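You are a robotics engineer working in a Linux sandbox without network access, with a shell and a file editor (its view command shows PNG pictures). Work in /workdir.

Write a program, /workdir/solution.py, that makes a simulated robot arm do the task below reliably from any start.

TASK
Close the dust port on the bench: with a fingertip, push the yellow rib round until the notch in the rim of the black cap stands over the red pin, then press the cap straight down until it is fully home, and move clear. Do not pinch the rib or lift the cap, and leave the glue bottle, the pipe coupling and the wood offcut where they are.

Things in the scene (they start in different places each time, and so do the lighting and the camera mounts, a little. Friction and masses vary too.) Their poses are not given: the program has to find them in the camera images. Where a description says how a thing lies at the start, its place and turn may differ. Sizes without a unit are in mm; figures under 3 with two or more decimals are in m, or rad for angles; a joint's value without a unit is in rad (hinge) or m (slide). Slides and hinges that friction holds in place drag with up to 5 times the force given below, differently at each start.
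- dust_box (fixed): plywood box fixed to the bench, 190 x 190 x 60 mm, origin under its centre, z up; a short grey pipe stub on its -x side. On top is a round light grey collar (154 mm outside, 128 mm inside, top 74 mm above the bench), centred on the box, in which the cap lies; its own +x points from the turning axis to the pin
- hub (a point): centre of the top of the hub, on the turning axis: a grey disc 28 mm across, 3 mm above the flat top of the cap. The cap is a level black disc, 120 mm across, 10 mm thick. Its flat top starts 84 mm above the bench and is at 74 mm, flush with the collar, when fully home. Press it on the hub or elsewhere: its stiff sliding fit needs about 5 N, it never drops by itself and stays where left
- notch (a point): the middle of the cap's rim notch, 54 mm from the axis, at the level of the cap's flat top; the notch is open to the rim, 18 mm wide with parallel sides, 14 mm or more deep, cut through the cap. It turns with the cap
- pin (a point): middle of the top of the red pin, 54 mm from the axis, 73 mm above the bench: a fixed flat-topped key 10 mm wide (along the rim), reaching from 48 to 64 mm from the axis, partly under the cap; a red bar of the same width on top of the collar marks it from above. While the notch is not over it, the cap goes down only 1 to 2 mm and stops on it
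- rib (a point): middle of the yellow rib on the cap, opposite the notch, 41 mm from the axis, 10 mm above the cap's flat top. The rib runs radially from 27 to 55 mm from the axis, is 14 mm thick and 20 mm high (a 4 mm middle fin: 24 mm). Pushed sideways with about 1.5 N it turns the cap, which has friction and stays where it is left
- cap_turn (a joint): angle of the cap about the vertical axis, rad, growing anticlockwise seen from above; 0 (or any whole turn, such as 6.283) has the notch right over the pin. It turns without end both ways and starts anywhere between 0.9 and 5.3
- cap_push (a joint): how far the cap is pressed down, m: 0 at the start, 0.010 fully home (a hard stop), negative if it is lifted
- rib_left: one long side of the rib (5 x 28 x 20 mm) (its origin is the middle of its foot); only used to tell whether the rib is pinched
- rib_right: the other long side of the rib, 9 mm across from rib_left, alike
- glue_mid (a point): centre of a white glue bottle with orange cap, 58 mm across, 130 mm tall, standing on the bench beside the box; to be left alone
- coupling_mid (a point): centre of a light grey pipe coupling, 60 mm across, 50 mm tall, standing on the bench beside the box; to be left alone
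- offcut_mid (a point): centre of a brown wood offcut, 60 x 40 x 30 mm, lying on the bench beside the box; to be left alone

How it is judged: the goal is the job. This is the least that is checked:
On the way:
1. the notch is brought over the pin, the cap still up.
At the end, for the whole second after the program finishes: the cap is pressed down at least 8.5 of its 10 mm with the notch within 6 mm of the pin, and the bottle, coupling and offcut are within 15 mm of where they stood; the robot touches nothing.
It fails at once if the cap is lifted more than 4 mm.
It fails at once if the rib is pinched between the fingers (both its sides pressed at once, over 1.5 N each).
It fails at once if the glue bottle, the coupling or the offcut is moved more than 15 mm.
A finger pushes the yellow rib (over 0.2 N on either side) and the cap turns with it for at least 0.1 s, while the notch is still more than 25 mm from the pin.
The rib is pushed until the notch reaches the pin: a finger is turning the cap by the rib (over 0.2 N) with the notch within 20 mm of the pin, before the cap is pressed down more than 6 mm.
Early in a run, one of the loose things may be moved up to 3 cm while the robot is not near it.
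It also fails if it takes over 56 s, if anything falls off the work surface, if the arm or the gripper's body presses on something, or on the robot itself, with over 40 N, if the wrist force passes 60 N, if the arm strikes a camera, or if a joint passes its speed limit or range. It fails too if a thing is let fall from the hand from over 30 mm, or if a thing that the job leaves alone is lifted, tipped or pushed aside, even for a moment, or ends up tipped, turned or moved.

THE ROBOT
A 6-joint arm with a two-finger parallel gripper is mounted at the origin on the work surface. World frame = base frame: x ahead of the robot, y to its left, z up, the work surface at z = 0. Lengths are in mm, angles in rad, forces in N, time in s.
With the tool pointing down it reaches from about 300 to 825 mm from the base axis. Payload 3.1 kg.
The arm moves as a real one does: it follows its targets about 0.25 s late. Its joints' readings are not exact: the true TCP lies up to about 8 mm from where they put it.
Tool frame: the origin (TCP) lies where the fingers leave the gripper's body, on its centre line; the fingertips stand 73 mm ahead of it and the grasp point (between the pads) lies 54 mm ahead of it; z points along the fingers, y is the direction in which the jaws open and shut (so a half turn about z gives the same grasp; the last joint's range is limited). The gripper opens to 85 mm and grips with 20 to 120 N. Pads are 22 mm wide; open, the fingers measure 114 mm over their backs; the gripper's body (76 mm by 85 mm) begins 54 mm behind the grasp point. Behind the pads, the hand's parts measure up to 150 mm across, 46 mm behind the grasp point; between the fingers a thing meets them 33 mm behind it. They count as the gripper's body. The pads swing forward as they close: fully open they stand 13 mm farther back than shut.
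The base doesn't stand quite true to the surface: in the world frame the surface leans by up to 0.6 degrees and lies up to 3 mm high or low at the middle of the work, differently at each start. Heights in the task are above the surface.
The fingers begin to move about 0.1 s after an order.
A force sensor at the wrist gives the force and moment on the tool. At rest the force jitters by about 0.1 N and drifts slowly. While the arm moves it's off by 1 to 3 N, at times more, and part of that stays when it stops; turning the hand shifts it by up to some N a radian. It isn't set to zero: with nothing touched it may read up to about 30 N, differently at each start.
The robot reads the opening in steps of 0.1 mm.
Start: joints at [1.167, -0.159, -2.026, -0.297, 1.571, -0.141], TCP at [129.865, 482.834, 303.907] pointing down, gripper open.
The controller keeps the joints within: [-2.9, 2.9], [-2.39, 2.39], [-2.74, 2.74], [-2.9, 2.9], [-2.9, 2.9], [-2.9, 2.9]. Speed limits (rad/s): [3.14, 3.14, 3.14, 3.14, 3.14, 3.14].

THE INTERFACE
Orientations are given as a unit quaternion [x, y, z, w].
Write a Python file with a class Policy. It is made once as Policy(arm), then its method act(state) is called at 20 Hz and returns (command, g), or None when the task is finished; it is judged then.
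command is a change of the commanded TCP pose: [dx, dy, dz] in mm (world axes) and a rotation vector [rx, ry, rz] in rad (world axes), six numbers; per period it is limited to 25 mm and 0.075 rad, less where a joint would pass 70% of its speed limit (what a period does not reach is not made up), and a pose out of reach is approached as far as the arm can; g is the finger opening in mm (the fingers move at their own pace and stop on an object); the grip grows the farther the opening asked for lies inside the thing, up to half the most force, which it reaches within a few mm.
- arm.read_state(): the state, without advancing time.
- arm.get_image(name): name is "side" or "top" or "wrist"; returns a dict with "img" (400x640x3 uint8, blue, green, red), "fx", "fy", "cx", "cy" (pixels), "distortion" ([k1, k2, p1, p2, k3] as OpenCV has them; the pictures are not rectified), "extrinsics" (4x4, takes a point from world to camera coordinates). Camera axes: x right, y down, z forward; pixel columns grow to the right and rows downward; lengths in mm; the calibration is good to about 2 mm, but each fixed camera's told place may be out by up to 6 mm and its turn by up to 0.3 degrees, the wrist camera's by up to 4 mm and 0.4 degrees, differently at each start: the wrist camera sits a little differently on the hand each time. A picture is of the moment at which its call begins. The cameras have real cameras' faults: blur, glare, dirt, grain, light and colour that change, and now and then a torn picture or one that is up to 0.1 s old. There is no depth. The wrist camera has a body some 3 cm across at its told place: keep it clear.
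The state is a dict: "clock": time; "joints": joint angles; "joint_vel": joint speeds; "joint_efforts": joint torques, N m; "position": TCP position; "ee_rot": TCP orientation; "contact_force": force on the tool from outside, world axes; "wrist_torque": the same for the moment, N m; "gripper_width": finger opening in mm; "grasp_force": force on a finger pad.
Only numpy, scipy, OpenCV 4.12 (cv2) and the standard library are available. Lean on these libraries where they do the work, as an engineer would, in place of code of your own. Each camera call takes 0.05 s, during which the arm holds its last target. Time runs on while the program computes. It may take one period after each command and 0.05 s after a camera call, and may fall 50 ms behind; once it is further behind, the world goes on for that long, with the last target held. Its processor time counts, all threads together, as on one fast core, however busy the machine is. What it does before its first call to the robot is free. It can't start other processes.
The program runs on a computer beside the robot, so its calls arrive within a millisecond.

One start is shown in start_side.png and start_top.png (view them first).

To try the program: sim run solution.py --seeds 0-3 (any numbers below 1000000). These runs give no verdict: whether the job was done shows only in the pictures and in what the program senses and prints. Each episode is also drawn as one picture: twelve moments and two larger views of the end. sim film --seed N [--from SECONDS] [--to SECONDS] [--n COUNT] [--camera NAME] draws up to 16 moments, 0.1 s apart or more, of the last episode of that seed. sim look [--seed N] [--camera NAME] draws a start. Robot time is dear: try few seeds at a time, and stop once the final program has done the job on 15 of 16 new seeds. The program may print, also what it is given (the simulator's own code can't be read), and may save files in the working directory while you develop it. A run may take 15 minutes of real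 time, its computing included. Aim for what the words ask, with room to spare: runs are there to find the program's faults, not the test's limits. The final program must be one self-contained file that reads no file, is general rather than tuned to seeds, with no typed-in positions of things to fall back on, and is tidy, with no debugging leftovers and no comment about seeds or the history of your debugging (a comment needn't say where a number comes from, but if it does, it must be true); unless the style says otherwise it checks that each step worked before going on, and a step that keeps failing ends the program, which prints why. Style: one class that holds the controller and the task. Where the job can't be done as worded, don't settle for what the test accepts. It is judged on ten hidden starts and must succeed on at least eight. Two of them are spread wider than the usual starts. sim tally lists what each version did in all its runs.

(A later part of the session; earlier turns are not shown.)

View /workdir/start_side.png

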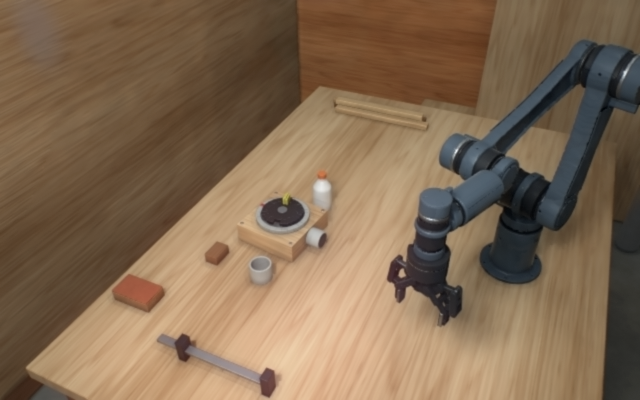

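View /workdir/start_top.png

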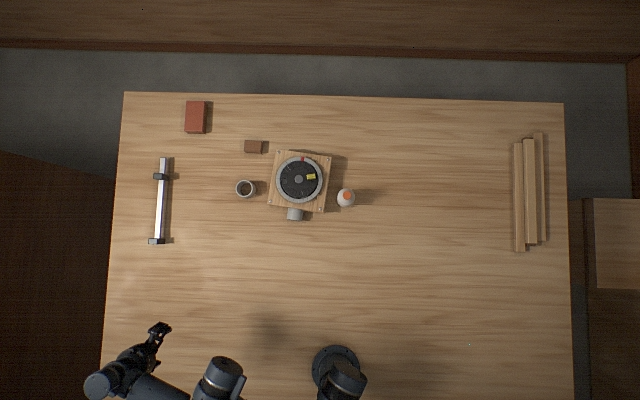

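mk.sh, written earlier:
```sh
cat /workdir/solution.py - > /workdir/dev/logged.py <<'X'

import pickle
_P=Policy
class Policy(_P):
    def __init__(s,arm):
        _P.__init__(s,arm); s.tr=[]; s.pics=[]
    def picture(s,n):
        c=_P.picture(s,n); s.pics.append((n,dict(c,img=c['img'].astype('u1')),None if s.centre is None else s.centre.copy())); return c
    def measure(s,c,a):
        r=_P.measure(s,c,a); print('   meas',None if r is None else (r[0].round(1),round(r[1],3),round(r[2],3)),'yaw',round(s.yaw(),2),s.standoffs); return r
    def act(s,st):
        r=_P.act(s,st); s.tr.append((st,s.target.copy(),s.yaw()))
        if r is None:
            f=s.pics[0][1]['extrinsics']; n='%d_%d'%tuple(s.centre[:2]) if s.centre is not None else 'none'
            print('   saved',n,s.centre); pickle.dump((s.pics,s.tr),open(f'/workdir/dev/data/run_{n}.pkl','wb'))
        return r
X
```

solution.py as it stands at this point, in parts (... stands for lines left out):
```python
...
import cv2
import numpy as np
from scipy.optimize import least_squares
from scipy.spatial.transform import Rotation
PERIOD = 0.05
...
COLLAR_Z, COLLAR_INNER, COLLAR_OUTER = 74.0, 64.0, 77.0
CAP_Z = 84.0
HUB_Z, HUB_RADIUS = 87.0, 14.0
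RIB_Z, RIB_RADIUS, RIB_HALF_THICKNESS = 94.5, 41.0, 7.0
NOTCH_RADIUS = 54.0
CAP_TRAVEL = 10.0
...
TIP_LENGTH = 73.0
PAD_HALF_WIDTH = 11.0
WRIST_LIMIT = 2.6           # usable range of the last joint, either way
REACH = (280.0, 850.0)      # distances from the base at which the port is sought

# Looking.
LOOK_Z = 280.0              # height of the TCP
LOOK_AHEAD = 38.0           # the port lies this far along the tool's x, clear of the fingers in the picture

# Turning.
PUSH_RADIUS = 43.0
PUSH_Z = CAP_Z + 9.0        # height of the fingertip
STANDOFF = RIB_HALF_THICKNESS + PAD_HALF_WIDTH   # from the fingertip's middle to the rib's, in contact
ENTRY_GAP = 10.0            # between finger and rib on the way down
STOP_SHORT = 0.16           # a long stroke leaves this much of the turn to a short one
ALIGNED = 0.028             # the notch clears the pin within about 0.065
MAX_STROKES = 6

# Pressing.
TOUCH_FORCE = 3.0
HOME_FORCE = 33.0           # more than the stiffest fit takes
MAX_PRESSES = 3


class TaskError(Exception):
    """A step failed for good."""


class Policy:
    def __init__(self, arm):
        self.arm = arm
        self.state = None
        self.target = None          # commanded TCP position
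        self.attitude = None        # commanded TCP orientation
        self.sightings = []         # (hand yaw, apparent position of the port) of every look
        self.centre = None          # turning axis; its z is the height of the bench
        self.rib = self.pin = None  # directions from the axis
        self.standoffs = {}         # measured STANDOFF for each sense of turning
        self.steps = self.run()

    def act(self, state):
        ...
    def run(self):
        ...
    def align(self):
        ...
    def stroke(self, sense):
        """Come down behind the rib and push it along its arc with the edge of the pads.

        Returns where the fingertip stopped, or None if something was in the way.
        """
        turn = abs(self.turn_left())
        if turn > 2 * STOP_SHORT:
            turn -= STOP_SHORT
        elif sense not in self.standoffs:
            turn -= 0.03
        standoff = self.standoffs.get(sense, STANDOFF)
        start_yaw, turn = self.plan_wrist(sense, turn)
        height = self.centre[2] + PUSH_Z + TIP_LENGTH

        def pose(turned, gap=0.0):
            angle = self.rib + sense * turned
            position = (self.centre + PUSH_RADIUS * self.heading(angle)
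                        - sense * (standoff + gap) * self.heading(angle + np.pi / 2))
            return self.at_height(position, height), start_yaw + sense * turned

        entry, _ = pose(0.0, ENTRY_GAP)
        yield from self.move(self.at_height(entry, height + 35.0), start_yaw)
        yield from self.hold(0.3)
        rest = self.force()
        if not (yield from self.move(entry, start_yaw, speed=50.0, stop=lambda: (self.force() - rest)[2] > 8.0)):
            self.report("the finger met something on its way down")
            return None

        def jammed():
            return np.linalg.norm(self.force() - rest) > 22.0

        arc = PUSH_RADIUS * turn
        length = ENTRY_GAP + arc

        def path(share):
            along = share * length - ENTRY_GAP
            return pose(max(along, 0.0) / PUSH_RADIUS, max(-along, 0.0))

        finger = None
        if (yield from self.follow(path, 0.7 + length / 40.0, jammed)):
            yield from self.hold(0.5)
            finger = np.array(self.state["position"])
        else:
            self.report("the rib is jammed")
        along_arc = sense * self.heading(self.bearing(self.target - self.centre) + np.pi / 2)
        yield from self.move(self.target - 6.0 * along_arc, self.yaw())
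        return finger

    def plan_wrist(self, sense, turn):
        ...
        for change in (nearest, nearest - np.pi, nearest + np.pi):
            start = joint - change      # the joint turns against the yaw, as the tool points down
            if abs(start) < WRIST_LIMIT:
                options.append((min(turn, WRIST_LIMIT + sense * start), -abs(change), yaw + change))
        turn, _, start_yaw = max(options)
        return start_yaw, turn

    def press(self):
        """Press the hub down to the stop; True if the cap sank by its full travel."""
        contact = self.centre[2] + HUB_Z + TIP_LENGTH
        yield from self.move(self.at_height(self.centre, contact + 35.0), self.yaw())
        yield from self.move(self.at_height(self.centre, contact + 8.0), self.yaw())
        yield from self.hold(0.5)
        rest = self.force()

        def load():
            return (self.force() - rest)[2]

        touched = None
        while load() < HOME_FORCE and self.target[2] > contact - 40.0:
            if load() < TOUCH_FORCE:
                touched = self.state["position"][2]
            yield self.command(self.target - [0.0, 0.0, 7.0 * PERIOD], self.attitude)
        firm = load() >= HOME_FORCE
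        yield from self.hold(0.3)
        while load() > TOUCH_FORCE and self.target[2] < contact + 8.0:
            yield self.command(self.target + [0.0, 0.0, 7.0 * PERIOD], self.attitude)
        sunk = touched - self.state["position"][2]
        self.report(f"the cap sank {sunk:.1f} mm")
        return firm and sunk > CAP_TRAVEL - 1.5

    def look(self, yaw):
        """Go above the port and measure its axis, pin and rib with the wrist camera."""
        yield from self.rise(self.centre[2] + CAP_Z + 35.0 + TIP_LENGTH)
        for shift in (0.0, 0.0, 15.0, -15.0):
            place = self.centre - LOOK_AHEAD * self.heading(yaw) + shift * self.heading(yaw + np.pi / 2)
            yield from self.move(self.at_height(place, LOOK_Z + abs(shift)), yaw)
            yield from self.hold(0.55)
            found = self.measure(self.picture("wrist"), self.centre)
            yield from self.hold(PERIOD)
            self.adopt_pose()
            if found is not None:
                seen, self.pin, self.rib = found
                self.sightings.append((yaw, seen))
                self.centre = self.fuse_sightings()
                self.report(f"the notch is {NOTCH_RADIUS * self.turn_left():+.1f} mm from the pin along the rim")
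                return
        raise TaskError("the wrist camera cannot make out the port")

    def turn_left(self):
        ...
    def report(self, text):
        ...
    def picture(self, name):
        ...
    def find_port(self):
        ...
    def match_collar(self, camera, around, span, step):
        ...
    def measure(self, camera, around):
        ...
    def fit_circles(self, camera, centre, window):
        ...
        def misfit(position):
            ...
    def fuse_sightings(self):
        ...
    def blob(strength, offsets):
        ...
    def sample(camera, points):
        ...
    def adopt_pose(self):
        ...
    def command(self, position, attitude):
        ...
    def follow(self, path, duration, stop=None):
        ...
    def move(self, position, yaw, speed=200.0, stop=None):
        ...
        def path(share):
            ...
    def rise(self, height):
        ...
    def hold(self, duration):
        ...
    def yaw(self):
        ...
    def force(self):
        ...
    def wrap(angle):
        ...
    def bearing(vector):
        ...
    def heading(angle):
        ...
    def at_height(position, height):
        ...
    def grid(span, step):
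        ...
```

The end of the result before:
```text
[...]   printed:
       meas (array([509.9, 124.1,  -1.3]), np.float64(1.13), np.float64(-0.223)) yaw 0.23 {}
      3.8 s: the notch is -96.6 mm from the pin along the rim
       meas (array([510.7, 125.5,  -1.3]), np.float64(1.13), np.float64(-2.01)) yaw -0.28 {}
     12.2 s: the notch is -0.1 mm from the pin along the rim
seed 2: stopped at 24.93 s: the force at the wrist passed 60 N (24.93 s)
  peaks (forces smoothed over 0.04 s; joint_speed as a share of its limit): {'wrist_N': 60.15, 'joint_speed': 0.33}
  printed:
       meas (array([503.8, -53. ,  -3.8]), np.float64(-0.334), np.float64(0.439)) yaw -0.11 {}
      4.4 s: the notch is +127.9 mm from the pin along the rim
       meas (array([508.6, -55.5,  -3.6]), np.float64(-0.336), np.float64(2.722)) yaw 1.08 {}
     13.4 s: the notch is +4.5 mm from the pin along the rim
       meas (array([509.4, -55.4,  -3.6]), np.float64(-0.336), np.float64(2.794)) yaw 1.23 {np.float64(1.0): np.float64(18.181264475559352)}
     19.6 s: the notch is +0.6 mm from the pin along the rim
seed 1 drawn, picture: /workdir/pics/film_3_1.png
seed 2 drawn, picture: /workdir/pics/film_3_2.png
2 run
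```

```bash
cd /workdir; python3 - <<'E'
s=open('dev/mk.sh').read()
s=s.replace("        if r is None:\n","        if r is None or (abs(st['contact_force'][2]-s.tr[0][0]['contact_force'][2])>12 and DUMP):\n").replace("print('   saved',n,s.centre); ","(r is None) and print('   saved',n,s.centre); ").replace("import pickle","import pickle\nDUMP=False")
s=s.replace("        if r is None or","        if TRACE and s.centre is not None and s.target[2]<175: print('  T %.2f'%st['clock'],s.target.round(1),np.round(st['position'],1),np.round(st['contact_force'],1),st['gripper_width'])\n        if r is None or").replace("DUMP=False","DUMP=False\nTRACE=${TRACE:-0}").replace("<<'X'","<<X")
open('dev/mk.sh','w').write(s)
E
TRACE=1 sh dev/mk.sh; sim run dev/logged.py --seeds 1
```

View /workdir/pics/film_3_1.png

```text
seed 1: stopped at 17.59 s: the force at the wrist passed 60 N (17.59 s)
  peaks (forces smoothed over 0.04 s; joint_speed as a share of its limit): {'wrist_N': 60.11, 'joint_speed': 0.32}
  printed:
       meas (array([509.9, 124.1,  -1.3]), np.float64(1.13), np.float64(-0.223)) yaw 0.23 {}
      3.8 s: the notch is -96.6 mm from the pin along the rim
      T 6.15 [558.1 141.9 174.5] [559.7 142.7 190.7] [ 1.2 -4.2 -2.7] 0.0
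      T 6.20 [558.1 141.9 172.2] [559.3 142.6 187.8] [ 0.6 -3.9 -2.2] 0.0
      T 6.25 [558.1 141.9 170.1] [559.  142.6 185. ] [ 0.9 -3.8 -1.8] 0.0
      T 6.30 [558.1 141.9 168.3] [558.8 142.5 182.2] [ 1.2 -4.6 -3. ] 0.0
      T 6.35 [558.1 141.9 166.8] [558.6 142.5 179.6] [ 0.5 -4.5 -3. ] 0.0
      T 6.40 [558.1 141.9 165.6] [558.5 142.5 177.1] [ 1.  -3.7 -2.2] 0.0
      T 6.45 [558.1 141.9 164.9] [558.4 142.5 174.7] [ 1.3 -4.5 -3. ] 0.0
      T 6.50 [558.1 141.9 164.7] [558.3 142.5 172.6] [ 1.2 -4.9 -3. ] 0.0
      T 6.55 [558.  141.8 164.7] [558.2 142.5 170.7] [ 0.8 -3.8 -2.2] 0.0
      T 6.60 [558.  141.6 164.7] [558.1 142.4 169.1] [ 0.8 -4.4 -3. ] 0.0
      T 6.65 [557.9 141.2 164.7] [558.1 142.4 167.8] [ 0.9 -4.8 -2.6] 0.0
      T 6.70 [557.8 140.7 164.7] [558.1 142.4 166.9] [ 0.4 -5.2 -2.3] 0.0
      T 6.75 [557.6 140.1 164.7] [558.  142.4 166.2] [ 1.1 -4.5 -2.4] 0.0
      T 6.80 [557.5 139.3 164.7] [558.  142.4 165.8] [ 0.7 -4.3 -3. ] 0.0
      T 6.85 [557.3 138.4 164.7] [557.8 142.4 165.5] [ 1.  -4.3 -2.7] 0.0
      T 6.90 [557.  137.4 164.7] [557.7 142.4 165.3] [ 0.9 -4.4 -2.7] 0.0
      T 6.95 [556.8 136.3 164.7] [557.5 142.4 165. ] [ 0.7 -4.3 -2.4] 0.0
      T 7.00 [556.5 135.1 164.7] [557.2 142.3 164.7] [ 0.9 -4.5 -2.5] 0.0
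      T 7.05 [556.2 133.8 164.7] [556.8 142.2 164.2] [ 1.3 -4.4 -2.7] 0.0
      T 7.10 [555.9 132.4 164.7] [556.5 141.7 163.7] [ 0.7 -4.2 -2.4] 0.0
      T 7.15 [556.1 130.7 164.7] [556.2 141.  163.1] [ 0.7 -3.6 -2.3] 0.0
      T 7.20 [556.3 129.  164.7] [555.9 140.  162.5] [ 0.5 -4.1 -2.8] 0.0
      T 7.25 [556.4 127.2 164.7] [555.6 138.7 161.8] [ 1.  -4.4 -2.8] 0.0
      T 7.30 [556.5 125.3 164.7] [555.4 137.1 161.5] [ 0.7 -5.2 -3.3] 0.0
      T 7.35 [556.5 123.3 164.7] [555.5 135.3 161.9] [-0.3 -4.8 -2.3] 0.0
      T 7.40 [556.5 121.2 164.7] [555.8 133.4 162.5] [ 0.7 -5.2 -2.3] 0.0
      T 7.45 [556.3 119.1 164.7] [555.9 132.2 162.7] [ 2.  -4.1 -1.3] 0.0
      T 7.50 [556.  117.  164.7] [555.9 131.3 162.9] [ 3.4 -2.6 -2.6] 0.0
      T 7.55 [555.6 114.8 164.7] [555.6 131.5 163.2] [ 3.8 -3.6 -3.4] 0.0
      T 7.60 [555.1 112.6 164.7] [555.4 130.9 163.5] [ 4.4  0.2 -4. ] 0.0
      T 7.65 [554.5 110.4 164.7] [555.6 128.2 163.4] [ 4.9 -3.5 -3.5] 0.0
      T 7.70 [553.7 108.2 164.7] [555.5 126.2 163.6] [ 5.  -2.6 -3.9] 0.0
      T 7.75 [552.9 106.  164.7] [555.3 124.1 163.6] [ 5.4 -3.9 -2.8] 0.0
      T 7.80 [551.9 103.9 164.7] [555.1 121.8 163.7] [ 4.9 -3.1 -2.5] 0.0
      T 7.85 [550.8 101.8 164.7] [554.7 119.6 163.8] [ 5.2 -2.2 -4.2] 0.0
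      T 7.90 [549.7  99.7 164.7] [554.2 117.3 163.8] [ 5.6 -3.  -3.9] 0.0
      T 7.95 [548.4  97.7 164.7] [553.7 115.  163.9] [ 7.7 -3.3 -3.4] 0.0
      T 8.00 [547.   95.8 164.7] [552.9 112.7 163.9] [ 5.6 -3.5 -3.1] 0.0
      T 8.05 [545.5  94.  164.7] [552.1 110.4 163.9] [ 5.4 -3.1 -5.2] 0.0
      T 8.10 [544.   92.3 164.7] [551.2 108.  163.9] [ 4.4 -3.6 -3. ] 0.0
      T 8.15 [542.4  90.6 164.7] [550.1 105.9 163.9] [ 6.5 -4.8 -3.8] 0.0
      T 8.20 [540.7  89.1 164.7] [548.9 103.9 163.9] [ 6.3 -2.2 -5.1] -0.0
      T 8.25 [539.   87.7 164.7] [547.7 101.9 163.9] [ 5.  -3.7 -4.3] -0.0
      T 8.30 [537.3  86.4 164.7] [546.3 100.1 163.9] [ 4.9 -2.7 -3.1] -0.0
      T 8.35 [535.6  85.2 164.7] [544.9  98.2 163.9] [ 4.9 -3.7 -4.1] -0.0
      T 8.40 [533.8  84.1 164.7] [543.3  96.5 163.9] [ 6.2 -4.3 -3.3] -0.0
      T 8.45 [532.1  83.1 164.7] [541.8  95.  163.9] [ 6.1 -3.8 -4.3] -0.0
      T 8.50 [530.4  82.2 164.7] [540.1  93.5 163.9] [ 5.1 -3.8 -4.5] -0.0
      T 8.55 [528.7  81.5 164.7] [538.5  92.1 163.9] [ 4.3 -2.8 -4.1] -0.0
      T 8.60 [527.1  80.8 164.7] [536.7  90.9 163.9] [ 3.9 -2.1 -4.7] 0.0
      T 8.65 [525.6  80.2 164.7] [535.   89.8 163.9] [ 3.9 -2.8 -3.9] 0.0
      T 8.70 [524.1  79.7 164.7] [533.3  88.9 163.9] [ 4.6 -3.3 -4.8] 0.0
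      T 8.75 [522.7  79.3 164.7] [531.6  88.1 163.9] [ 5.  -3.4 -4. ] 0.0
      T 8.80 [521.4  78.9 164.7] [530.   87.3 163.9] [ 4.8 -3.7 -4.2] 0.0
      T 8.85 [520.2  78.6 164.7] [528.3  86.7 163.9] [ 4.7 -4.1 -3.9] 0.0
      T 8.90 [519.1  78.4 164.7] [526.8  86.1 163.9] [ 3.7 -3.2 -5.4] 0.0
      T 8.95 [518.1  78.2 164.7] [525.2  85.6 163.9] [ 3.8 -2.1 -4.7] 0.0
      T 9.00 [517.3  78.1 164.7] [523.8  85.2 163.9] [ 4.1 -2.1 -4.7] 0.0
      T 9.05 [516.6  78.  164.7] [522.5  84.7 164. ] [ 5.1 -2.5 -4.5] 0.0
      T 9.10 [516.   77.9 164.7] [521.3  84.3 164.1] [ 4.2 -2.9 -4. ] 0.0
      T 9.15 [515.6  77.8 164.7] [520.2  84.  164.1] [ 4.3 -2.3 -3.1] 0.0
      T 9.20 [515.4  77.8 164.7] [519.2  83.7 164.2] [ 4.8 -2.3 -2.9] 0.0
      T 9.25 [515.3  77.8 164.7] [518.3  83.5 164.2] [ 4.8 -2.4 -3.1] 0.0
      T 9.30 [515.3  77.8 164.7] [517.6  83.3 164.3] [ 4.6 -2.3 -3.3] 0.0
      T 9.35 [515.3  77.8 164.7] [516.9  83.1 164.3] [ 3.8 -3.1 -3.1] 0.0
      T 9.40 [515.3  77.8 164.7] [516.4  82.6 164.4] [ 3.7 -2.6 -3.5] 0.0
      T 9.45 [515.3  77.8 164.7] [516.   82.  164.4] [ 3.5 -2.4 -3. ] 0.0
      T 9.50 [515.3  77.8 164.7] [515.8  81.4 164.5] [ 3.2 -3.  -3.1] 0.0
      T 9.55 [515.3  77.8 164.7] [515.5  80.5 164.4] [ 1.7 -3.3 -2. ] 0.0
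      T 9.60 [515.3  77.8 164.7] [515.2  79.8 164.3] [ 0.5 -3.7 -2.2] 0.0
      T 9.65 [515.3  77.8 164.7] [515.1  79.3 164.2] [ 0.2 -4.5 -2.6] 0.0
      T 9.70 [515.3  77.8 164.7] [515.   79.  164.1] [ 0.1 -4.4 -2.4] 0.0
      T 9.75 [515.3  77.8 164.7] [515.   78.7 164.2] [-0.1 -4.2 -2.3] 0.0
      T 9.80 [515.6  77.8 164.7] [515.1  78.5 164.3] [-0.2 -4.4 -2.1] 0.0
      T 9.85 [516.5  77.9 164.7] [515.1  78.4 164.4] [-0.2 -4.3 -2.4] 0.0
      T 9.90 [517.6  78.1 164.7] [515.1  78.3 164.4] [-0.2 -4.3 -2.6] 0.0
      T 9.95 [518.9  78.2 164.7] [515.1  78.3 164.4] [-0.3 -4.2 -2.7] 0.0
      T 10.00 [520.1  78.3 164.7] [515.1  78.3 164.4] [-0.1 -4.2 -2.7] 0.0
      T 10.05 [520.9  78.4 164.7] [515.1  78.3 164.4] [-0.1 -4.1 -2.4] 0.0
      T 10.10 [521.2  78.5 164.7] [515.1  78.3 164.4] [-0.1 -4.2 -2.7] 0.0
      T 10.15 [521.2  78.5 165.6] [515.5  78.3 164.5] [-0.4 -4.2 -2.2] 0.0
      T 10.20 [521.2  78.5 167.9] [516.6  78.3 165. ] [-0.1 -4.2 -1.8] 0.0
      T 10.25 [521.2  78.5 171.4] [517.9  78.3 165.4] [ 0.1 -4.2 -2.2] 0.0
       meas (array([510.7, 125.5,  -1.3]), np.float64(1.13), np.float64(-2.01)) yaw -0.28 {}
     12.2 s: the notch is -0.1 mm from the pin along the rim
      T 13.30 [512.4 123.6 173.7] [511.8 125.5 197.5] [ 0.6 -3.6 -2.2] 0.0
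      T 13.35 [512.4 123.6 170.1] [512.2 125.1 193.8] [ 0.5 -4.6 -2.8] 0.0
      T 13.40 [512.4 123.6 167.6] [512.4 124.7 189.8] [-0.1 -4.6 -2.7] 0.0
      T 13.45 [512.4 123.6 166.7] [512.5 124.5 185.7] [-0.6 -5.4 -2.3] 0.0
      T 13.50 [512.4 123.6 166.7] [512.5 124.2 181.6] [-0.7 -4.2 -2.7] 0.0
      T 13.55 [512.4 123.6 166.7] [512.4 124.1 177.8] [-0.3 -4.1 -2. ] 0.0
      T 13.60 [512.4 123.6 166.7] [512.4 123.9 174.7] [-0.3 -5.  -3.1] 0.0
      T 13.65 [512.4 123.6 166.7] [512.4 123.8 172.4] [ 0.4 -4.4 -3.1] 0.0
      T 13.70 [512.4 123.6 166.7] [512.4 123.8 170.7] [-0.2 -4.5 -3.3] 0.0
      T 13.75 [512.4 123.6 166.7] [512.4 123.7 169.6] [ 0.3 -4.5 -2.4] 0.0
      T 13.80 [512.4 123.6 166.7] [512.5 123.7 168.8] [ 0.1 -4.7 -2.8] 0.0
      T 13.85 [512.4 123.6 166.7] [512.5 123.7 168.3] [ 0.1 -4.2 -3. ] 0.0
      T 13.90 [512.4 123.6 166.7] [512.5 123.7 167.9] [ 0.  -4.3 -2.6] 0.0
      T 13.95 [512.4 123.6 166.7] [512.5 123.7 167.6] [-0.3 -4.2 -2.6] 0.0
      T 14.00 [512.4 123.6 166.3] [512.4 123.7 167.4] [-0.1 -4.3 -2.5] 0.0
      T 14.05 [512.4 123.6 166. ] [512.4 123.7 167.3] [-0.  -4.3 -2.5] 0.0
      T 14.10 [512.4 123.6 165.6] [512.4 123.7 167.2] [-0.2 -4.2 -2.4] 0.0
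      T 14.15 [512.4 123.6 165.3] [512.4 123.7 167.1] [ 0.1 -4.3 -2.4] 0.0
      T 14.20 [512.4 123.6 164.9] [512.4 123.7 166.9] [ 0.1 -4.3 -2.2] 0.0
      T 14.25 [512.4 123.6 164.6] [512.4 123.7 166.6] [-0.1 -4.4 -2.1] 0.0
      T 14.30 [512.4 123.6 164.2] [512.4 123.7 166.3] [-0.1 -4.3 -2.4] 0.0
      T 14.35 [512.4 123.6 163.9] [512.4 123.7 166. ] [-0.2 -4.4 -2.4] 0.0
      T 14.40 [512.4 123.6 163.5] [512.4 123.7 165.7] [-0.2 -4.2 -2.3] 0.0
      T 14.45 [512.4 123.6 163.2] [512.4 123.7 165.4] [-0.5 -4.  -2.6] 0.0
      T 14.50 [512.4 123.6 162.8] [512.4 123.7 165. ] [-0.3 -3.9 -2.9] 0.0
      T 14.55 [512.4 123.6 162.5] [512.4 123.7 164.7] [-0.3 -4.1 -2.6] 0.0
      T 14.60 [512.4 123.6 162.1] [512.4 123.7 164.3] [ 0.  -4.1 -2.7] 0.0
      T 14.65 [512.4 123.6 161.8] [512.4 123.7 164. ] [-0.1 -4.5 -2.4] 0.0
      T 14.70 [512.4 123.6 161.4] [512.4 123.7 163.6] [ 0.2 -4.3 -2.5] 0.0
      T 14.75 [512.4 123.6 161.1] [512.4 123.7 163.3] [ 0.1 -4.4 -2.6] 0.0
      T 14.80 [512.4 123.6 160.7] [512.4 123.7 162.9] [ 0.  -4.3 -2.5] 0.0
      T 14.85 [512.4 123.6 160.4] [512.4 123.7 162.6] [-0.1 -4.2 -2.1] 0.0
      T 14.90 [512.4 123.6 160. ] [512.4 123.7 162.2] [-0.  -4.4 -2.5] 0.0
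      T 14.95 [512.4 123.6 159.7] [512.4 123.7 161.9] [-0.3 -4.5 -2.6] 0.0
      T 15.00 [512.4 123.6 159.3] [512.4 123.7 161.5] [ 0.1 -4.5 -2.2] 0.0
      T 15.05 [512.4 123.6 159. ] [512.4 123.7 161.2] [-0.2 -4.2 -2.5] 0.0
      T 15.10 [512.4 123.6 158.6] [512.4 123.7 160.8] [-0.2 -4.7 -2.4] 0.0
      T 15.15 [512.4 123.6 158.3] [512.4 123.7 160.5] [-0.2 -4.7 -2.6] 0.0
      T 15.20 [512.4 123.6 157.9] [512.4 123.7 160.1] [-0.2 -4.6 -2.8] 0.0
      T 15.25 [512.4 123.6 157.6] [512.4 123.7 159.8] [-0.2 -4.3 -2.7] 0.0
      T 15.30 [512.4 123.6 157.2] [512.4 123.7 159.4] [-0.3 -4.1 -2.8] 0.0
      T 15.35 [512.4 123.6 156.9] [512.4 123.7 159.1] [ 0.1 -4.5 -2.5] 0.0
      T 15.40 [512.4 123.6 156.5] [512.4 123.7 158.7] [ 0.1 -4.4 -2.4] 0.0
      T 15.45 [512.4 123.6 156.2] [512.4 123.7 158.4] [-0.2 -4.5 -2.4] 0.0
      T 15.50 [512.4 123.6 155.8] [512.4 123.7 158.3] [-2.6 -4.8  0.4] 0.0
      T 15.55 [512.4 123.6 155.5] [512.5 123.7 158.3] [-6.4 -5.2  4.6] 0.0
      T 15.60 [512.4 123.6 155.1] [512.5 123.8 158.2] [-9.1 -5.6  7.2] 0.0
      T 15.65 [512.4 123.6 154.8] [512.5 123.7 157.8] [-8.7 -5.3  6.8] 0.0
      T 15.70 [512.4 123.6 154.4] [512.5 123.7 157.5] [-8.9 -5.7  6.8] 0.0
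      T 15.75 [512.4 123.6 154.1] [512.5 123.7 157.2] [-8.8 -5.1  6.6] 0.0
      T 15.80 [512.4 123.6 153.7] [512.5 123.7 156.8] [-8.7 -5.3  6.7] 0.0
      T 15.85 [512.4 123.6 153.4] [512.5 123.7 156.5] [-8.9 -5.3  7.2] 0.0
      T 15.90 [512.4 123.6 153. ] [512.5 123.7 156.1] [-8.8 -5.4  6.8] 0.0
      T 15.95 [512.4 123.6 152.7] [512.5 123.7 155.8] [-8.8 -5.5  7.1] 0.0
      T 16.00 [512.4 123.6 152.3] [512.5 123.7 155.4] [-8.8 -5.7  7.1] 0.0
      T 16.05 [512.4 123.6 152. ] [512.5 123.7 155.1] [-9.  -5.5  6.9] 0.0
      T 16.10 [512.4 123.6 151.6] [512.5 123.7 154.7] [-9.1 -5.6  7. ] 0.0
      T 16.15 [512.4 123.6 151.3] [512.5 123.7 154.4] [-8.9 -5.3  7.1] 0.0
      T 16.20 [512.4 123.6 150.9] [512.5 123.7 154. ] [-9.2 -5.3  7.1] 0.0
      T 16.25 [512.4 123.6 150.6] [512.5 123.7 153.6] [-9.  -5.3  6.9] 0.0
      T 16.30 [512.4 123.6 150.2] [512.5 123.7 153.3] [-8.9 -5.1  7.1] 0.0
      T 16.35 [512.4 123.6 149.9] [512.5 123.7 152.9] [-9.1 -5.5  7.1] 0.0
      T 16.40 [512.4 123.6 149.5] [512.5 123.7 152.6] [-8.9 -5.3  7.1] 0.0
      T 16.45 [512.4 123.6 149.2] [512.5 123.7 152.2] [-8.9 -5.3  7. ] 0.0
      T 16.50 [512.4 123.6 148.8] [512.5 123.7 151.9] [-9.  -5.5  7. ] 0.0
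      T 16.55 [512.4 123.6 148.5] [512.4 123.7 151.5] [-9.1 -5.3  6.9] 0.0
      T 16.60 [512.4 123.6 148.1] [512.5 123.7 151.2] [-9.  -5.4  6.9] 0.0
      T 16.65 [512.4 123.6 147.8] [512.4 123.7 150.8] [-9.  -5.4  7.2] 0.0
      T 16.70 [512.4 123.6 147.4] [512.4 123.7 150.4] [-9.  -5.3  7.1] 0.0
      T 16.75 [512.4 123.6 147.1] [512.4 123.7 150.1] [-9.2 -5.3  7.4] 0.0
      T 16.80 [512.4 123.6 146.7] [512.4 123.7 149.7] [-9.  -5.4  7. ] 0.0
      T 16.85 [512.4 123.6 146.4] [512.4 123.7 149.4] [-8.9 -5.4  6.9] 0.0
      T 16.90 [512.4 123.6 146. ] [512.4 123.7 149. ] [-8.8 -5.5  7. ] 0.0
      T 16.95 [512.4 123.6 145.7] [512.4 123.7 148.7] [-9.1 -5.5  7.4] 0.0
      T 17.00 [512.4 123.6 145.3] [512.4 123.7 148.3] [-9.  -5.4  7.3] 0.0
      T 17.05 [512.4 123.6 145. ] [512.5 123.8 148.2] [-12.3  -5.8  10.4] 0.0
      T 17.10 [512.4 123.6 144.6] [512.5 123.8 148.1] [-16.   -6.   14.6] 0.0
      T 17.15 [512.4 123.6 144.3] [512.5 123.8 148. ] [-19.   -6.2  18. ] 0.0
      T 17.20 [512.4 123.6 143.9] [512.6 123.8 148. ] [-22.3  -6.6  21.3] 0.0
      T 17.25 [512.4 123.6 143.6] [512.6 123.8 147.9] [-25.4  -6.9  24.6] 0.0
      T 17.30 [512.4 123.6 143.2] [512.6 123.8 147.9] [-28.6  -7.2  28. ] 0.0
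      T 17.35 [512.4 123.6 143.2] [512.6 123.9 147.8] [-31.7  -7.6  31. ] 0.0
      T 17.40 [512.4 123.6 143.2] [512.7 123.9 147.8] [-34.8  -7.9  34.5] 0.0
      T 17.45 [512.4 123.6 143.2] [512.7 123.9 147.7] [-37.7  -7.9  37.8] 0.0
      T 17.50 [512.4 123.6 143.2] [512.7 123.9 147.7] [-39.8  -8.2  39.8] 0.0
      T 17.55 [512.4 123.6 143.2] [512.7 123.9 147.6] [-41.4  -8.4  41.4] 0.0
seed 1 drawn, picture: /workdir/pics/film_4_1.png
1 run
```

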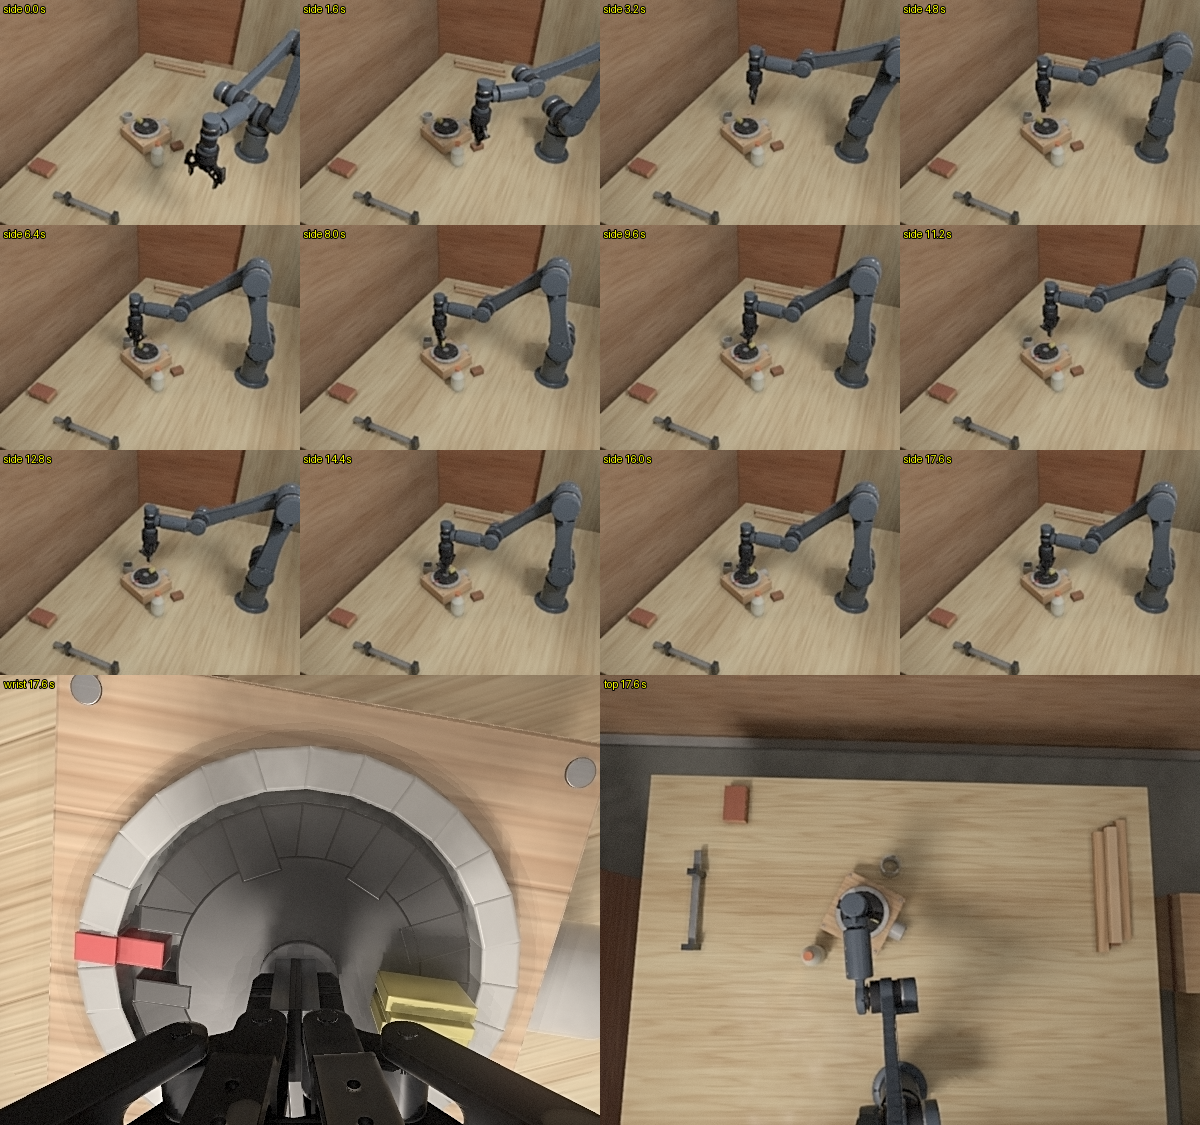

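```bash
cd /workdir; python3 - <<'E'
s=open('solution.py').read()
a=s.index("    def press(self):"); b=s.index("    def look(self")
s=s[:a]+'''    def press(self):
        """Press the hub straight down; True if the cap sank its full travel and met the stop."""
        expected = self.centre[2] + HUB_Z + TIP_LENGTH
        yield from self.move(self.at_height(self.centre, expected + 35.0), self.yaw())
        yield from self.move(self.at_height(self.centre, expected + 8.0), self.yaw())
        yield from self.hold(0.6)
        rest = self.force()
        touched, drag, home, sunk = None, [], False, 0.0
        while not home and self.target[2] > expected - 30.0:
            force, height = self.force() - rest, self.state["position"][2]
            if force[2] < TOUCH_FORCE:
                touched, drag = height, []
            else:
                drag.append(force[2])
                sunk = max(touched, self.first_touch) - height
                home = sunk > CAP_TRAVEL - 1.0 and force[2] > np.median(drag) + STOP_FORCE
            if np.linalg.norm(force) > PRESS_LIMIT:
                break
            # The arm lags its target, so the force runs on after a halt: the higher it is, the slower.
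            speed = np.interp(np.linalg.norm(force), [TOUCH_FORCE, 10.0, 30.0], [5.0, 3.5, 1.2])
            yield self.command(self.target - [0.0, 0.0, speed * PERIOD], self.attitude)
        yield self.command(self.target + [0.0, 0.0, 3.0], self.attitude)
        if drag:
            self.first_touch = max(touched, self.first_touch)
        self.report(f"the cap is {sunk:.1f} mm down")
        return home

'''+s[b:]
s=s.replace('''HOME_FORCE = 33.0           # more than the stiffest fit takes
''','''STOP_FORCE = 6.0            # rise above the drag of the fit that marks the hard stop
PRESS_LIMIT = 45.0          # of the whole force, sideways friction included
''')
s=s.replace('''        self.steps = self.run()''','''        self.first_touch = -np.inf  # TCP height at which an earlier press met the hub
        self.steps = self.run()''')
s=s.replace("CAP_Z + 9.0        #","CAP_Z + 10.0       #").replace("STOP_SHORT = 0.16 ","STOP_SHORT = 0.2  ").replace("length / 40.0","length / 30.0")
s=s.replace('''            return np.linalg.norm(self.force() - rest) > 22.0
''','''            force = self.force() - rest
            return np.linalg.norm(force) > 22.0 or force[2] > 12.0
''')
s=s.replace("touched, drag, home, sunk = None, [], False, 0.0","touched, drag, home, sunk = self.state[\"position\"][2], [], False, 0.0")
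open('solution.py','w').write(s)
E
sh dev/mk.sh; sim run dev/logged.py --seeds 2-5
```

```text
seed 2: ran (30.05 s)
  peaks (forces smoothed over 0.04 s; joint_speed as a share of its limit): {'wrist_N': 24.45, 'joint_speed': 0.33}
  printed:
       meas (array([503.8, -53. ,  -3.8]), np.float64(-0.334), np.float64(0.439)) yaw -0.11 {}
      4.4 s: the notch is +127.9 mm from the pin along the rim
       meas (array([508.4, -55.6,  -3.6]), np.float64(-0.336), np.float64(2.69)) yaw 1.04 {}
     14.2 s: the notch is +6.3 mm from the pin along the rim
       meas (array([509.4, -55.4,  -3.6]), np.float64(-0.335), np.float64(2.797)) yaw 1.24 {np.float64(1.0): np.float64(18.103327316117362)}
     20.6 s: the notch is +0.5 mm from the pin along the rim
     27.6 s: the cap is 10.2 mm down
     27.6 s: the port is closed
       saved 508_-50 [508.08164732 -50.86146026  -3.57012219]
seed 3: ran (29.95 s)
  peaks (forces smoothed over 0.04 s; joint_speed as a share of its limit): {'wrist_N': 25.21, 'joint_speed': 0.3}
  printed:
       meas (array([468.9,  38.7,  -3.5]), np.float64(0.401), np.float64(1.031)) yaw 0.06 {}
      4.0 s: the notch is +135.6 mm from the pin along the rim
       meas (array([471.4,  39. ,  -3.2]), np.float64(0.396), np.float64(-2.919)) yaw 1.77 {}
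     13.5 s: the notch is +9.4 mm from the pin along the rim
       meas (array([471.6,  39.3,  -3.1]), np.float64(0.396), np.float64(-2.752)) yaw 1.97 {np.float64(1.0): np.float64(17.997759610999903)}
     19.9 s: the notch is +0.3 mm from the pin along the rim
     27.4 s: the cap is 10.2 mm down
     27.4 s: the port is closed
       saved 470_39 [470.04596186  39.97231357  -3.2405766 ]
seed 4: ran (28.0 s)
  peaks (forces smoothed over 0.04 s; joint_speed as a share of its limit): {'wrist_N': 24.29, 'joint_speed': 0.23}
  printed:
       meas (array([657. , 104. ,  -2.6]), np.float64(-0.376), np.float64(1.478)) yaw 0.15 {}
      4.3 s: the notch is +69.5 mm from the pin along the rim
       meas (array([658.1, 104.2,  -2.4]), np.float64(-0.377), np.float64(2.553)) yaw 0.99 {}
     12.1 s: the notch is +11.4 mm from the pin along the rim
       meas (array([658.4, 104.3,  -2.5]), np.float64(-0.376), np.float64(2.744)) yaw 1.19 {np.float64(1.0): np.float64(18.882580669010622)}
     18.6 s: the notch is +1.2 mm from the pin along the rim
     25.6 s: the cap is 10.2 mm down
     25.6 s: the port is closed
       saved 657_105 [657.41678521 105.27401436  -2.50527071]
seed 5: ran (44.95 s)
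  peaks (forces smoothed over 0.04 s; joint_speed as a share of its limit): {'wrist_N': 24.06, 'joint_speed': 0.33}
  printed:
       meas (array([609. ,  21.9,  -4.4]), np.float64(-0.128), np.float64(-0.212)) yaw 0.03 {}
      4.5 s: the notch is -165.1 mm from the pin along the rim
       meas (array([604.6,  22.5,  -4.3]), np.float64(-0.127), np.float64(-2.806)) yaw -1.5 {}
     15.6 s: the notch is -25.0 mm from the pin along the rim
       meas (array([604.7,  22.5,  -4.2]), np.float64(-0.127), np.float64(-2.958)) yaw -1.5 {np.float64(-1.0): np.float64(20.410541414465868)}
     22.2 s: the notch is -16.7 mm from the pin along the rim
       meas (array([604.4,  23. ,  -4.3]), np.float64(-0.127), np.float64(-3.113)) yaw -1.7 {np.float64(-1.0): np.float64(19.096097422010537)}
     28.9 s: the notch is -8.4 mm from the pin along the rim
       meas (array([604.3,  23. ,  -4.2]), np.float64(-0.128), np.float64(3.036)) yaw -1.7 {np.float64(-1.0): np.float64(19.422632442595294)}
     35.3 s: the notch is -1.2 mm from the pin along the rim
     42.5 s: the cap is 10.2 mm down
     42.5 s: the port is closed
       saved 607_24 [607.13894753  24.41943543  -4.2648198 ]
seed 2 drawn, picture: /workdir/pics/film_8_2.png
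seed 3 drawn, picture: /workdir/pics/film_8_3.png
seed 4 drawn, picture: /workdir/pics/film_8_4.png
seed 5 drawn, picture: /workdir/pics/film_8_5.png
4 run
```

```bash
cd /workdir; python3 -c "
import pickle,numpy as np
np.set_printoptions(precision=1,suppress=True,linewidth=150)
p,tr=pickle.load(open('dev/data/run_607_24.pkl','rb'))
f0=tr[0][0]['contact_force']
for s,t,y in tr[::2]:
  if t[2]<180 and s['clock']<30: print('%.2f'%s['clock'],t,s['position']-t,s['contact_force']-f0,'%.2f'%y, s['joints'][5].round(2))
"; sim film --seed 5 --from 8 --to 22 --n 16 --camera wrist
```

```text
7.00 [657.   40.2 177.5] [ 2.3 -0.2 16.4] [0.9 0.1 0.4] 1.36 -1.4
7.10 [657.   40.2 172.5] [ 1.8 -0.1 16.5] [-0.6 -0.3  0.1] 1.36 -1.4
7.20 [657.   40.2 168.1] [ 1.1 -0.1 14.9] [-0.7  0.6  0.3] 1.36 -1.4
7.30 [657.   40.2 164.8] [ 0.7 -0.1 12.9] [-0.1 -0.3  0.4] 1.36 -1.4
7.40 [657.   40.2 162.9] [ 0.4 -0.1  9.8] [ 0.4 -1.4  0.4] 1.36 -1.4
7.50 [656.9  40.2 162.6] [ 0.3 -0.   6. ] [ 1.  -0.2  0.1] 1.36 -1.4
7.60 [656.9  39.9 162.6] [0.2 0.3 3.1] [ 0.1 -0.3 -0.3] 1.36 -1.4
7.70 [656.8  39.3 162.6] [0.3 0.8 1.6] [ 0.1 -0.4 -0. ] 1.36 -1.4
7.80 [656.6  38.5 162.6] [0.4 1.7 0.8] [0.1 0.  0.3] 1.36 -1.41
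7.90 [656.4  37.4 162.6] [0.5 2.8 0.5] [0.3 0.1 0. ] 1.36 -1.41
8.00 [656.1  36.1 162.6] [0.6 4.1 0.2] [ 0.3  0.  -0.1] 1.36 -1.41
8.10 [655.7  34.5 162.6] [ 0.7  5.7 -0.2] [0.1 0.2 0.1] 1.36 -1.41
8.20 [655.4  32.7 162.6] [ 0.8  6.1 -0.7] [-0.1  0.  -0.1] 1.36 -1.41
8.30 [654.9  30.8 162.6] [ 0.9  6.1 -1.2] [0.3 0.3 0.3] 1.36 -1.41
8.40 [655.2  28.4 162.6] [ 0.3  6.4 -1.9] [ 0.2  0.1 -0.5] 1.31 -1.41
8.50 [655.5  25.8 162.6] [-0.4  6.8 -2.6] [-0.1 -0.1  0.1] 1.26 -1.41
8.60 [655.6  23.  162.6] [-0.4  9.  -2.5] [2.  5.7 0.9] 1.20 -1.39
8.70 [655.6  20.  162.6] [-0.2 10.  -2.4] [ 4.1  3.8 -0.5] 1.13 -1.36
8.80 [655.4  16.8 162.6] [ 0.2 10.6 -2.3] [ 4.4  5.3 -0.3] 1.07 -1.31
8.90 [654.9  13.5 162.6] [ 0.8 11.  -2.3] [ 4.4  4.4 -0.2] 0.99 -1.26
9.00 [654.2  10.2 162.6] [ 1.4 11.3 -2.3] [ 4.   3.4 -0.9] 0.92 -1.2
9.10 [653.1   6.7 162.6] [ 2.1 11.4 -2.3] [ 3.1  3.3 -1.3] 0.84 -1.14
9.20 [651.8   3.3 162.6] [ 3.  11.5 -2.3] [ 4.6  2.8 -1.6] 0.76 -1.07
9.30 [650.1  -0.2 162.6] [ 3.8 11.4 -2.3] [ 5.   2.8 -1.8] 0.68 -1.01
9.40 [648.1  -3.5 162.6] [ 4.8 11.3 -2.3] [ 5.4  3.5 -2.9] 0.60 -0.93
9.50 [645.8  -6.8 162.6] [ 5.7 11.  -2.4] [ 5.1  1.9 -2.2] 0.51 -0.86
9.60 [643.2  -9.9 162.6] [ 6.6 10.6 -2.4] [ 5.3  1.4 -1.1] 0.43 -0.78
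9.70 [640.3 -12.7 162.6] [ 7.5 10.  -2.4] [ 5.9  2.5 -1.3] 0.34 -0.71
9.80 [637.1 -15.4 162.6] [ 8.3  9.4 -2.4] [ 5.5  0.6 -2.4] 0.25 -0.63
9.90 [633.6 -17.7 162.6] [ 9.1  8.7 -2.5] [ 5.2  2.8 -2.2] 0.16 -0.54
10.00 [629.9 -19.8 162.6] [ 9.8  7.8 -2.5] [ 4.6  1.6 -2. ] 0.07 -0.46
10.10 [626.1 -21.5 162.6] [10.4  6.9 -2.5] [ 5.   1.9 -1.8] -0.02 -0.38
10.20 [622.2 -22.9 162.6] [10.9  5.9 -2.5] [ 5.6  1.8 -3.2] -0.11 -0.29
10.30 [618.1 -23.8 162.6] [11.3  4.8 -2.5] [ 4.8  1.4 -4.2] -0.20 -0.21
10.40 [614.  -24.5 162.6] [11.6  3.7 -2.5] [ 4.6  0.9 -3.2] -0.29 -0.12
10.50 [610.  -24.7 162.6] [11.7  2.6 -2.5] [ 5.3  1.3 -3.1] -0.38 -0.03
10.60 [605.9 -24.6 162.6] [11.7  1.5 -2.5] [ 5.3  0.9 -3.7] -0.46 0.05
10.70 [602.  -24.2 162.6] [11.6  0.4 -2.5] [ 4.7  0.1 -4.1] -0.55 0.14
10.80 [598.2 -23.5 162.6] [11.3 -0.7 -2.4] [ 6.7  0.1 -4.1] -0.63 0.22
10.90 [594.6 -22.5 162.6] [11.1 -1.8 -2.2] [ 4.5 -0.7 -3.5] -0.71 0.31
11.00 [591.2 -21.2 162.6] [10.6 -2.8 -2.1] [ 5.8 -0.9 -2.8] -0.79 0.39
11.10 [588.  -19.7 162.6] [10.1 -3.7 -2. ] [ 5.8 -0.8 -3.8] -0.87 0.48
11.20 [585.  -18.1 162.6] [ 9.6 -4.8 -1.9] [ 5.8 -1.5 -3.1] -0.94 0.56
11.30 [582.3 -16.3 162.6] [ 9.  -6.  -1.6] [ 5.2 -0.4 -3.2] -1.01 0.64
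11.40 [579.8 -14.5 162.6] [ 8.4 -7.4 -1.3] [ 5.4 -1.3 -2.8] -1.07 0.71
11.50 [577.6 -12.6 162.6] [ 7.7 -8.8 -1.1] [ 5.5 -0.7 -2.2] -1.14 0.79
11.60 [575.7 -10.7 162.6] [  7.  -10.2  -0.9] [ 5.7 -0.7 -1.3] -1.19 0.86
11.70 [573.9  -8.8 162.6] [  6.3 -12.   -0.7] [ 5.6 -1.8 -0.2] -1.25 0.93
11.80 [572.5  -7.  162.6] [  5.5 -14.3  -0.5] [ 4.7 -2.7 -0.5] -1.30 0.99
11.90 [571.2  -5.4 162.6] [  4.8 -15.7  -0.4] [ 3.4 -5.1  0.4] -1.34 1.05
12.00 [570.2  -3.8 162.6] [  4.  -15.8  -0.4] [ 1.9 -5.4  1.1] -1.38 1.11
12.10 [569.3  -2.5 162.6] [  3.3 -16.   -0.5] [ 0.9 -5.6  2.3] -1.42 1.16
12.20 [568.6  -1.3 162.6] [  2.6 -15.9  -0.5] [-0.5 -7.5  3.5] -1.45 1.2
12.30 [568.1  -0.4 162.6] [  2.  -15.8  -0.5] [-3.2 -7.2  3.7] -1.47 1.24
12.40 [567.7   0.3 162.6] [  1.4 -15.5  -0.5] [-3.9 -9.   5.2] -1.49 1.28
12.50 [567.5   0.7 162.6] [  0.9 -14.9  -0.6] [-4.5 -8.4  4.4] -1.50 1.31
12.60 [567.4   0.8 162.6] [  0.4 -14.2  -0.7] [-5.  -8.6  4.4] -1.50 1.33
12.70 [567.4   0.8 162.6] [  0.1 -12.9  -0.9] [-1.2 -6.3  1.6] -1.50 1.35
12.80 [567.4   0.8 162.6] [ -0.1 -12.4  -0.9] [-1.2 -6.5  1.9] -1.50 1.36
12.90 [567.4   0.8 162.6] [ -0.2 -12.1  -0.9] [-1.9 -6.6  1.7] -1.50 1.37
13.00 [567.4   0.8 162.6] [ -0.3 -12.1  -1. ] [-1.9 -6.8  2. ] -1.50 1.37
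13.10 [567.4   0.8 162.6] [ -0.3 -12.   -0.9] [-2.  -6.5  2. ] -1.50 1.37
13.20 [568.   -0.2 162.6] [ -0.8 -11.   -0.9] [-1.8 -6.7  1.9] -1.50 1.37
13.30 [569.1  -2.4 162.6] [-2.  -8.8 -1. ] [-1.9 -6.8  2. ] -1.50 1.37
13.40 [570.   -4.2 162.6] [-2.9 -7.  -1. ] [-1.9 -6.7  2. ] -1.50 1.37
13.50 [570.1  -4.5 163.5] [-3.  -6.7 -1.8] [-1.9 -6.8  2.1] -1.50 1.37
13.60 [570.1  -4.5 169.1] [-3.  -6.8 -7.4] [-1.7 -5.7  1.9] -1.50 1.37
13.70 [570.1  -4.5 177.2] [ -3.   -6.9 -15.5] [-1.3 -4.7  0.4] -1.50 1.37
17.35 [576.6 -18.5 175. ] [ 0.2  0.1 13.5] [ 0.6 -1.   0.9] -1.24 1.08
17.45 [576.6 -18.5 170.2] [ 0.2  0.1 13.7] [ 0.3 -0.5  0.3] -1.24 1.08
17.55 [576.6 -18.5 166.3] [ 0.1  0.1 12.7] [ 0.3 -1.2  1. ] -1.24 1.08
17.65 [576.6 -18.5 163.7] [ 0.1  0.1 10.6] [-0.3 -1.  -0.3] -1.24 1.08
17.75 [576.6 -18.5 162.7] [0.1 0.1 7.3] [ 1.  -0.3 -1.3] -1.24 1.08
17.85 [576.5 -18.2 162.7] [ 0.2 -0.2  3.9] [ 0.1 -1.4 -0.4] -1.24 1.08
17.95 [576.2 -17.4 162.7] [ 0.4 -0.9  1.8] [ 0.8 -1.1 -0.2] -1.24 1.08
18.05 [575.8 -16.2 162.7] [ 0.8 -2.1  0.8] [ 0.9 -0.4  0.3] -1.24 1.08
18.15 [575.3 -14.7 162.7] [ 1.2 -3.6  0.3] [ 0.4 -0.9  0.2] -1.24 1.08
18.25 [574.7 -13.  162.7] [ 1.5 -5.3 -0. ] [ 0.5 -0.7 -0.1] -1.24 1.08
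18.35 [574.  -11.  162.7] [ 1.6 -6.9 -0.7] [ 0.5 -0.6  0.3] -1.24 1.08
18.45 [573.2  -9.  162.7] [ 1.8 -7.  -1.5] [ 0.9 -1.3  0.2] -1.24 1.09
18.55 [571.6  -7.2 162.7] [ 2.7 -6.4 -2.4] [ 1.3 -0.7 -0.6] -1.29 1.09
18.65 [570.   -5.4 162.7] [ 3.3 -5.8 -3.2] [ 0.4 -1.  -0.6] -1.34 1.1
18.75 [568.7  -3.6 162.7] [ 3.7 -5.4 -2.4] [ 1.1 -1.1 -0. ] -1.38 1.13
18.85 [567.6  -2.  162.7] [ 3.5 -6.5 -1.9] [ 3.1 -3.  -1.2] -1.43 1.17
18.95 [566.7  -0.7 162.7] [ 3.1 -9.1 -1.7] [ 1.  -1.6 -0.2] -1.46 1.21
19.05 [566.1   0.3 162.7] [ 2.6 -9.  -1.5] [ 2.4 -4.8 -1.2] -1.48 1.26
19.15 [565.8   0.8 162.7] [ 1.8 -8.2 -1.6] [ 1.4 -5.1 -0.5] -1.50 1.29
19.25 [565.8   0.9 162.7] [ 1.  -7.2 -1.6] [ 1.4 -5.8  0.2] -1.50 1.33
19.35 [565.8   0.9 162.7] [ 0.3 -5.6 -1.5] [-0.2 -5.6  0. ] -1.50 1.35
19.45 [565.8   0.9 162.7] [-0.2 -4.4 -1.4] [-2.  -6.1  0.8] -1.50 1.36
19.55 [565.8   0.9 162.7] [-0.4 -3.9 -1.4] [-1.9 -6.3  0.5] -1.50 1.37
19.65 [565.8   0.9 162.7] [-0.5 -3.7 -1.4] [-2.1 -6.1  0.5] -1.50 1.37
19.75 [565.9   0.6 162.7] [-0.7 -3.4 -1.4] [-2.  -6.4  0.7] -1.50 1.37
19.85 [566.9  -1.1 162.7] [-1.7 -1.6 -1.4] [-2.2 -6.3  0.6] -1.50 1.37
19.95 [568.1  -3.3 162.7] [-2.9  0.5 -1.4] [-2.1 -6.4  0.7] -1.50 1.37
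20.05 [568.7  -4.3 162.7] [-3.5  1.6 -1.4] [-2.3 -6.3  0.8] -1.50 1.37
20.15 [568.7  -4.3 165.8] [-3.5  1.6 -4.6] [-2.2 -6.4  0.7] -1.50 1.37
20.25 [568.7  -4.3 173.1] [ -3.5   1.4 -11.9] [-1.6 -4.8  0.3] -1.50 1.37
23.90 [570.2 -12.  177.6] [ 0.2 -0.2 13.1] [ 0.2 -0.2  0.2] -1.39 1.24
24.00 [570.2 -12.  172.6] [ 0.2 -0.2 13.8] [ 0.1 -0.9  0.5] -1.39 1.24
24.10 [570.2 -12.  168.2] [ 0.2 -0.2 13.4] [ 0.7 -1.4  0.2] -1.39 1.24
24.20 [570.2 -12.  164.9] [ 0.2 -0.2 11.9] [-0.  -0.8 -0. ] -1.39 1.24
24.30 [570.2 -12.  163. ] [ 0.1 -0.2  9.2] [ 0.5 -0.2  0.5] -1.39 1.24
24.40 [570.2 -11.9 162.7] [ 0.1 -0.2  5.6] [ 0.7 -0.5  0.1] -1.39 1.24
24.50 [570.  -11.4 162.7] [ 0.2 -0.8  2.8] [ 0.5 -0.9 -0.4] -1.39 1.24
24.60 [569.8 -10.3 162.7] [ 0.4 -1.9  1.3] [ 0.4 -0.8 -0. ] -1.39 1.24
24.70 [569.6  -8.9 162.7] [ 0.6 -3.3  0.6] [ 0.5 -0.8 -0.1] -1.39 1.24
24.80 [569.2  -7.1 162.7] [ 0.8 -5.1  0.2] [ 0.6 -0.8 -0. ] -1.39 1.24
24.90 [568.9  -5.  162.7] [ 1.  -7.1 -0. ] [ 0.6 -1.3  0.4] -1.39 1.24
25.00 [568.5  -2.8 162.7] [ 1.1 -7.8 -0.4] [ 0.4 -0.9  0.1] -1.39 1.25
25.10 [567.3  -0.7 162.7] [ 1.8 -7.6 -0.9] [ 1.  -1.2  0.2] -1.43 1.25
25.20 [566.    1.5 162.7] [ 2.6 -7.2 -1.5] [ 1.3 -1.2  0.1] -1.48 1.26
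25.30 [564.9   3.7 162.7] [ 2.9 -6.8 -2.6] [ 1.1 -0.9 -0. ] -1.53 1.28
25.40 [564.    5.7 162.7] [ 2.7 -8.2 -3.1] [ 2.  -2.8  0.2] -1.58 1.32
25.50 [563.2   7.6 162.7] [  2.4 -11.1  -3.2] [ 0.7 -1.4  0.1] -1.62 1.37
25.60 [562.7   9.1 162.7] [  1.9 -11.7  -3.2] [ 1.5 -5.2 -0.8] -1.66 1.42
25.70 [562.3  10.2 162.7] [  1.4 -11.3  -3.2] [ 0.5 -5.1  0.7] -1.68 1.47
25.80 [562.1  10.8 162.7] [  0.7 -10.5  -3.3] [-1.3 -6.4  1.2] -1.70 1.51
25.90 [562.1  10.9 162.7] [ 0.2 -9.3 -3.3] [-3.5 -6.1  1.7] -1.70 1.54
26.00 [562.1  10.9 162.7] [-0.2 -8.3 -3.3] [-3.  -5.9  2. ] -1.70 1.56
26.10 [562.1  10.9 162.7] [-0.4 -7.7 -3.4] [-3.5 -5.9  2.4] -1.70 1.58
26.20 [562.1  10.9 162.7] [-0.6 -7.5 -3.4] [-3.6 -5.8  2.5] -1.70 1.58
26.30 [562.1  10.9 162.7] [-0.6 -7.3 -3.4] [-3.  -5.8  1.9] -1.70 1.59
26.40 [562.2  10.6 162.7] [-0.7 -6.9 -3.4] [-3.3 -6.   2.1] -1.70 1.59
26.50 [562.8   8.7 162.7] [-1.3 -5.  -3.4] [-3.2 -5.8  2.1] -1.70 1.59
26.60 [563.5   6.3 162.7] [-2.  -2.6 -3.4] [-3.4 -5.9  2.1] -1.70 1.59
26.70 [563.8   5.2 162.7] [-2.3 -1.5 -3.4] [-3.4 -5.9  2.2] -1.70 1.59
26.80 [563.8   5.2 165.9] [-2.3 -1.6 -6.5] [-3.  -5.5  1.4] -1.70 1.59
26.90 [563.8   5.2 173.2] [ -2.3  -1.8 -13.8] [-1.1 -3.2  0.8] -1.70 1.59
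picture: /workdir/pics/part_0_5.png
```

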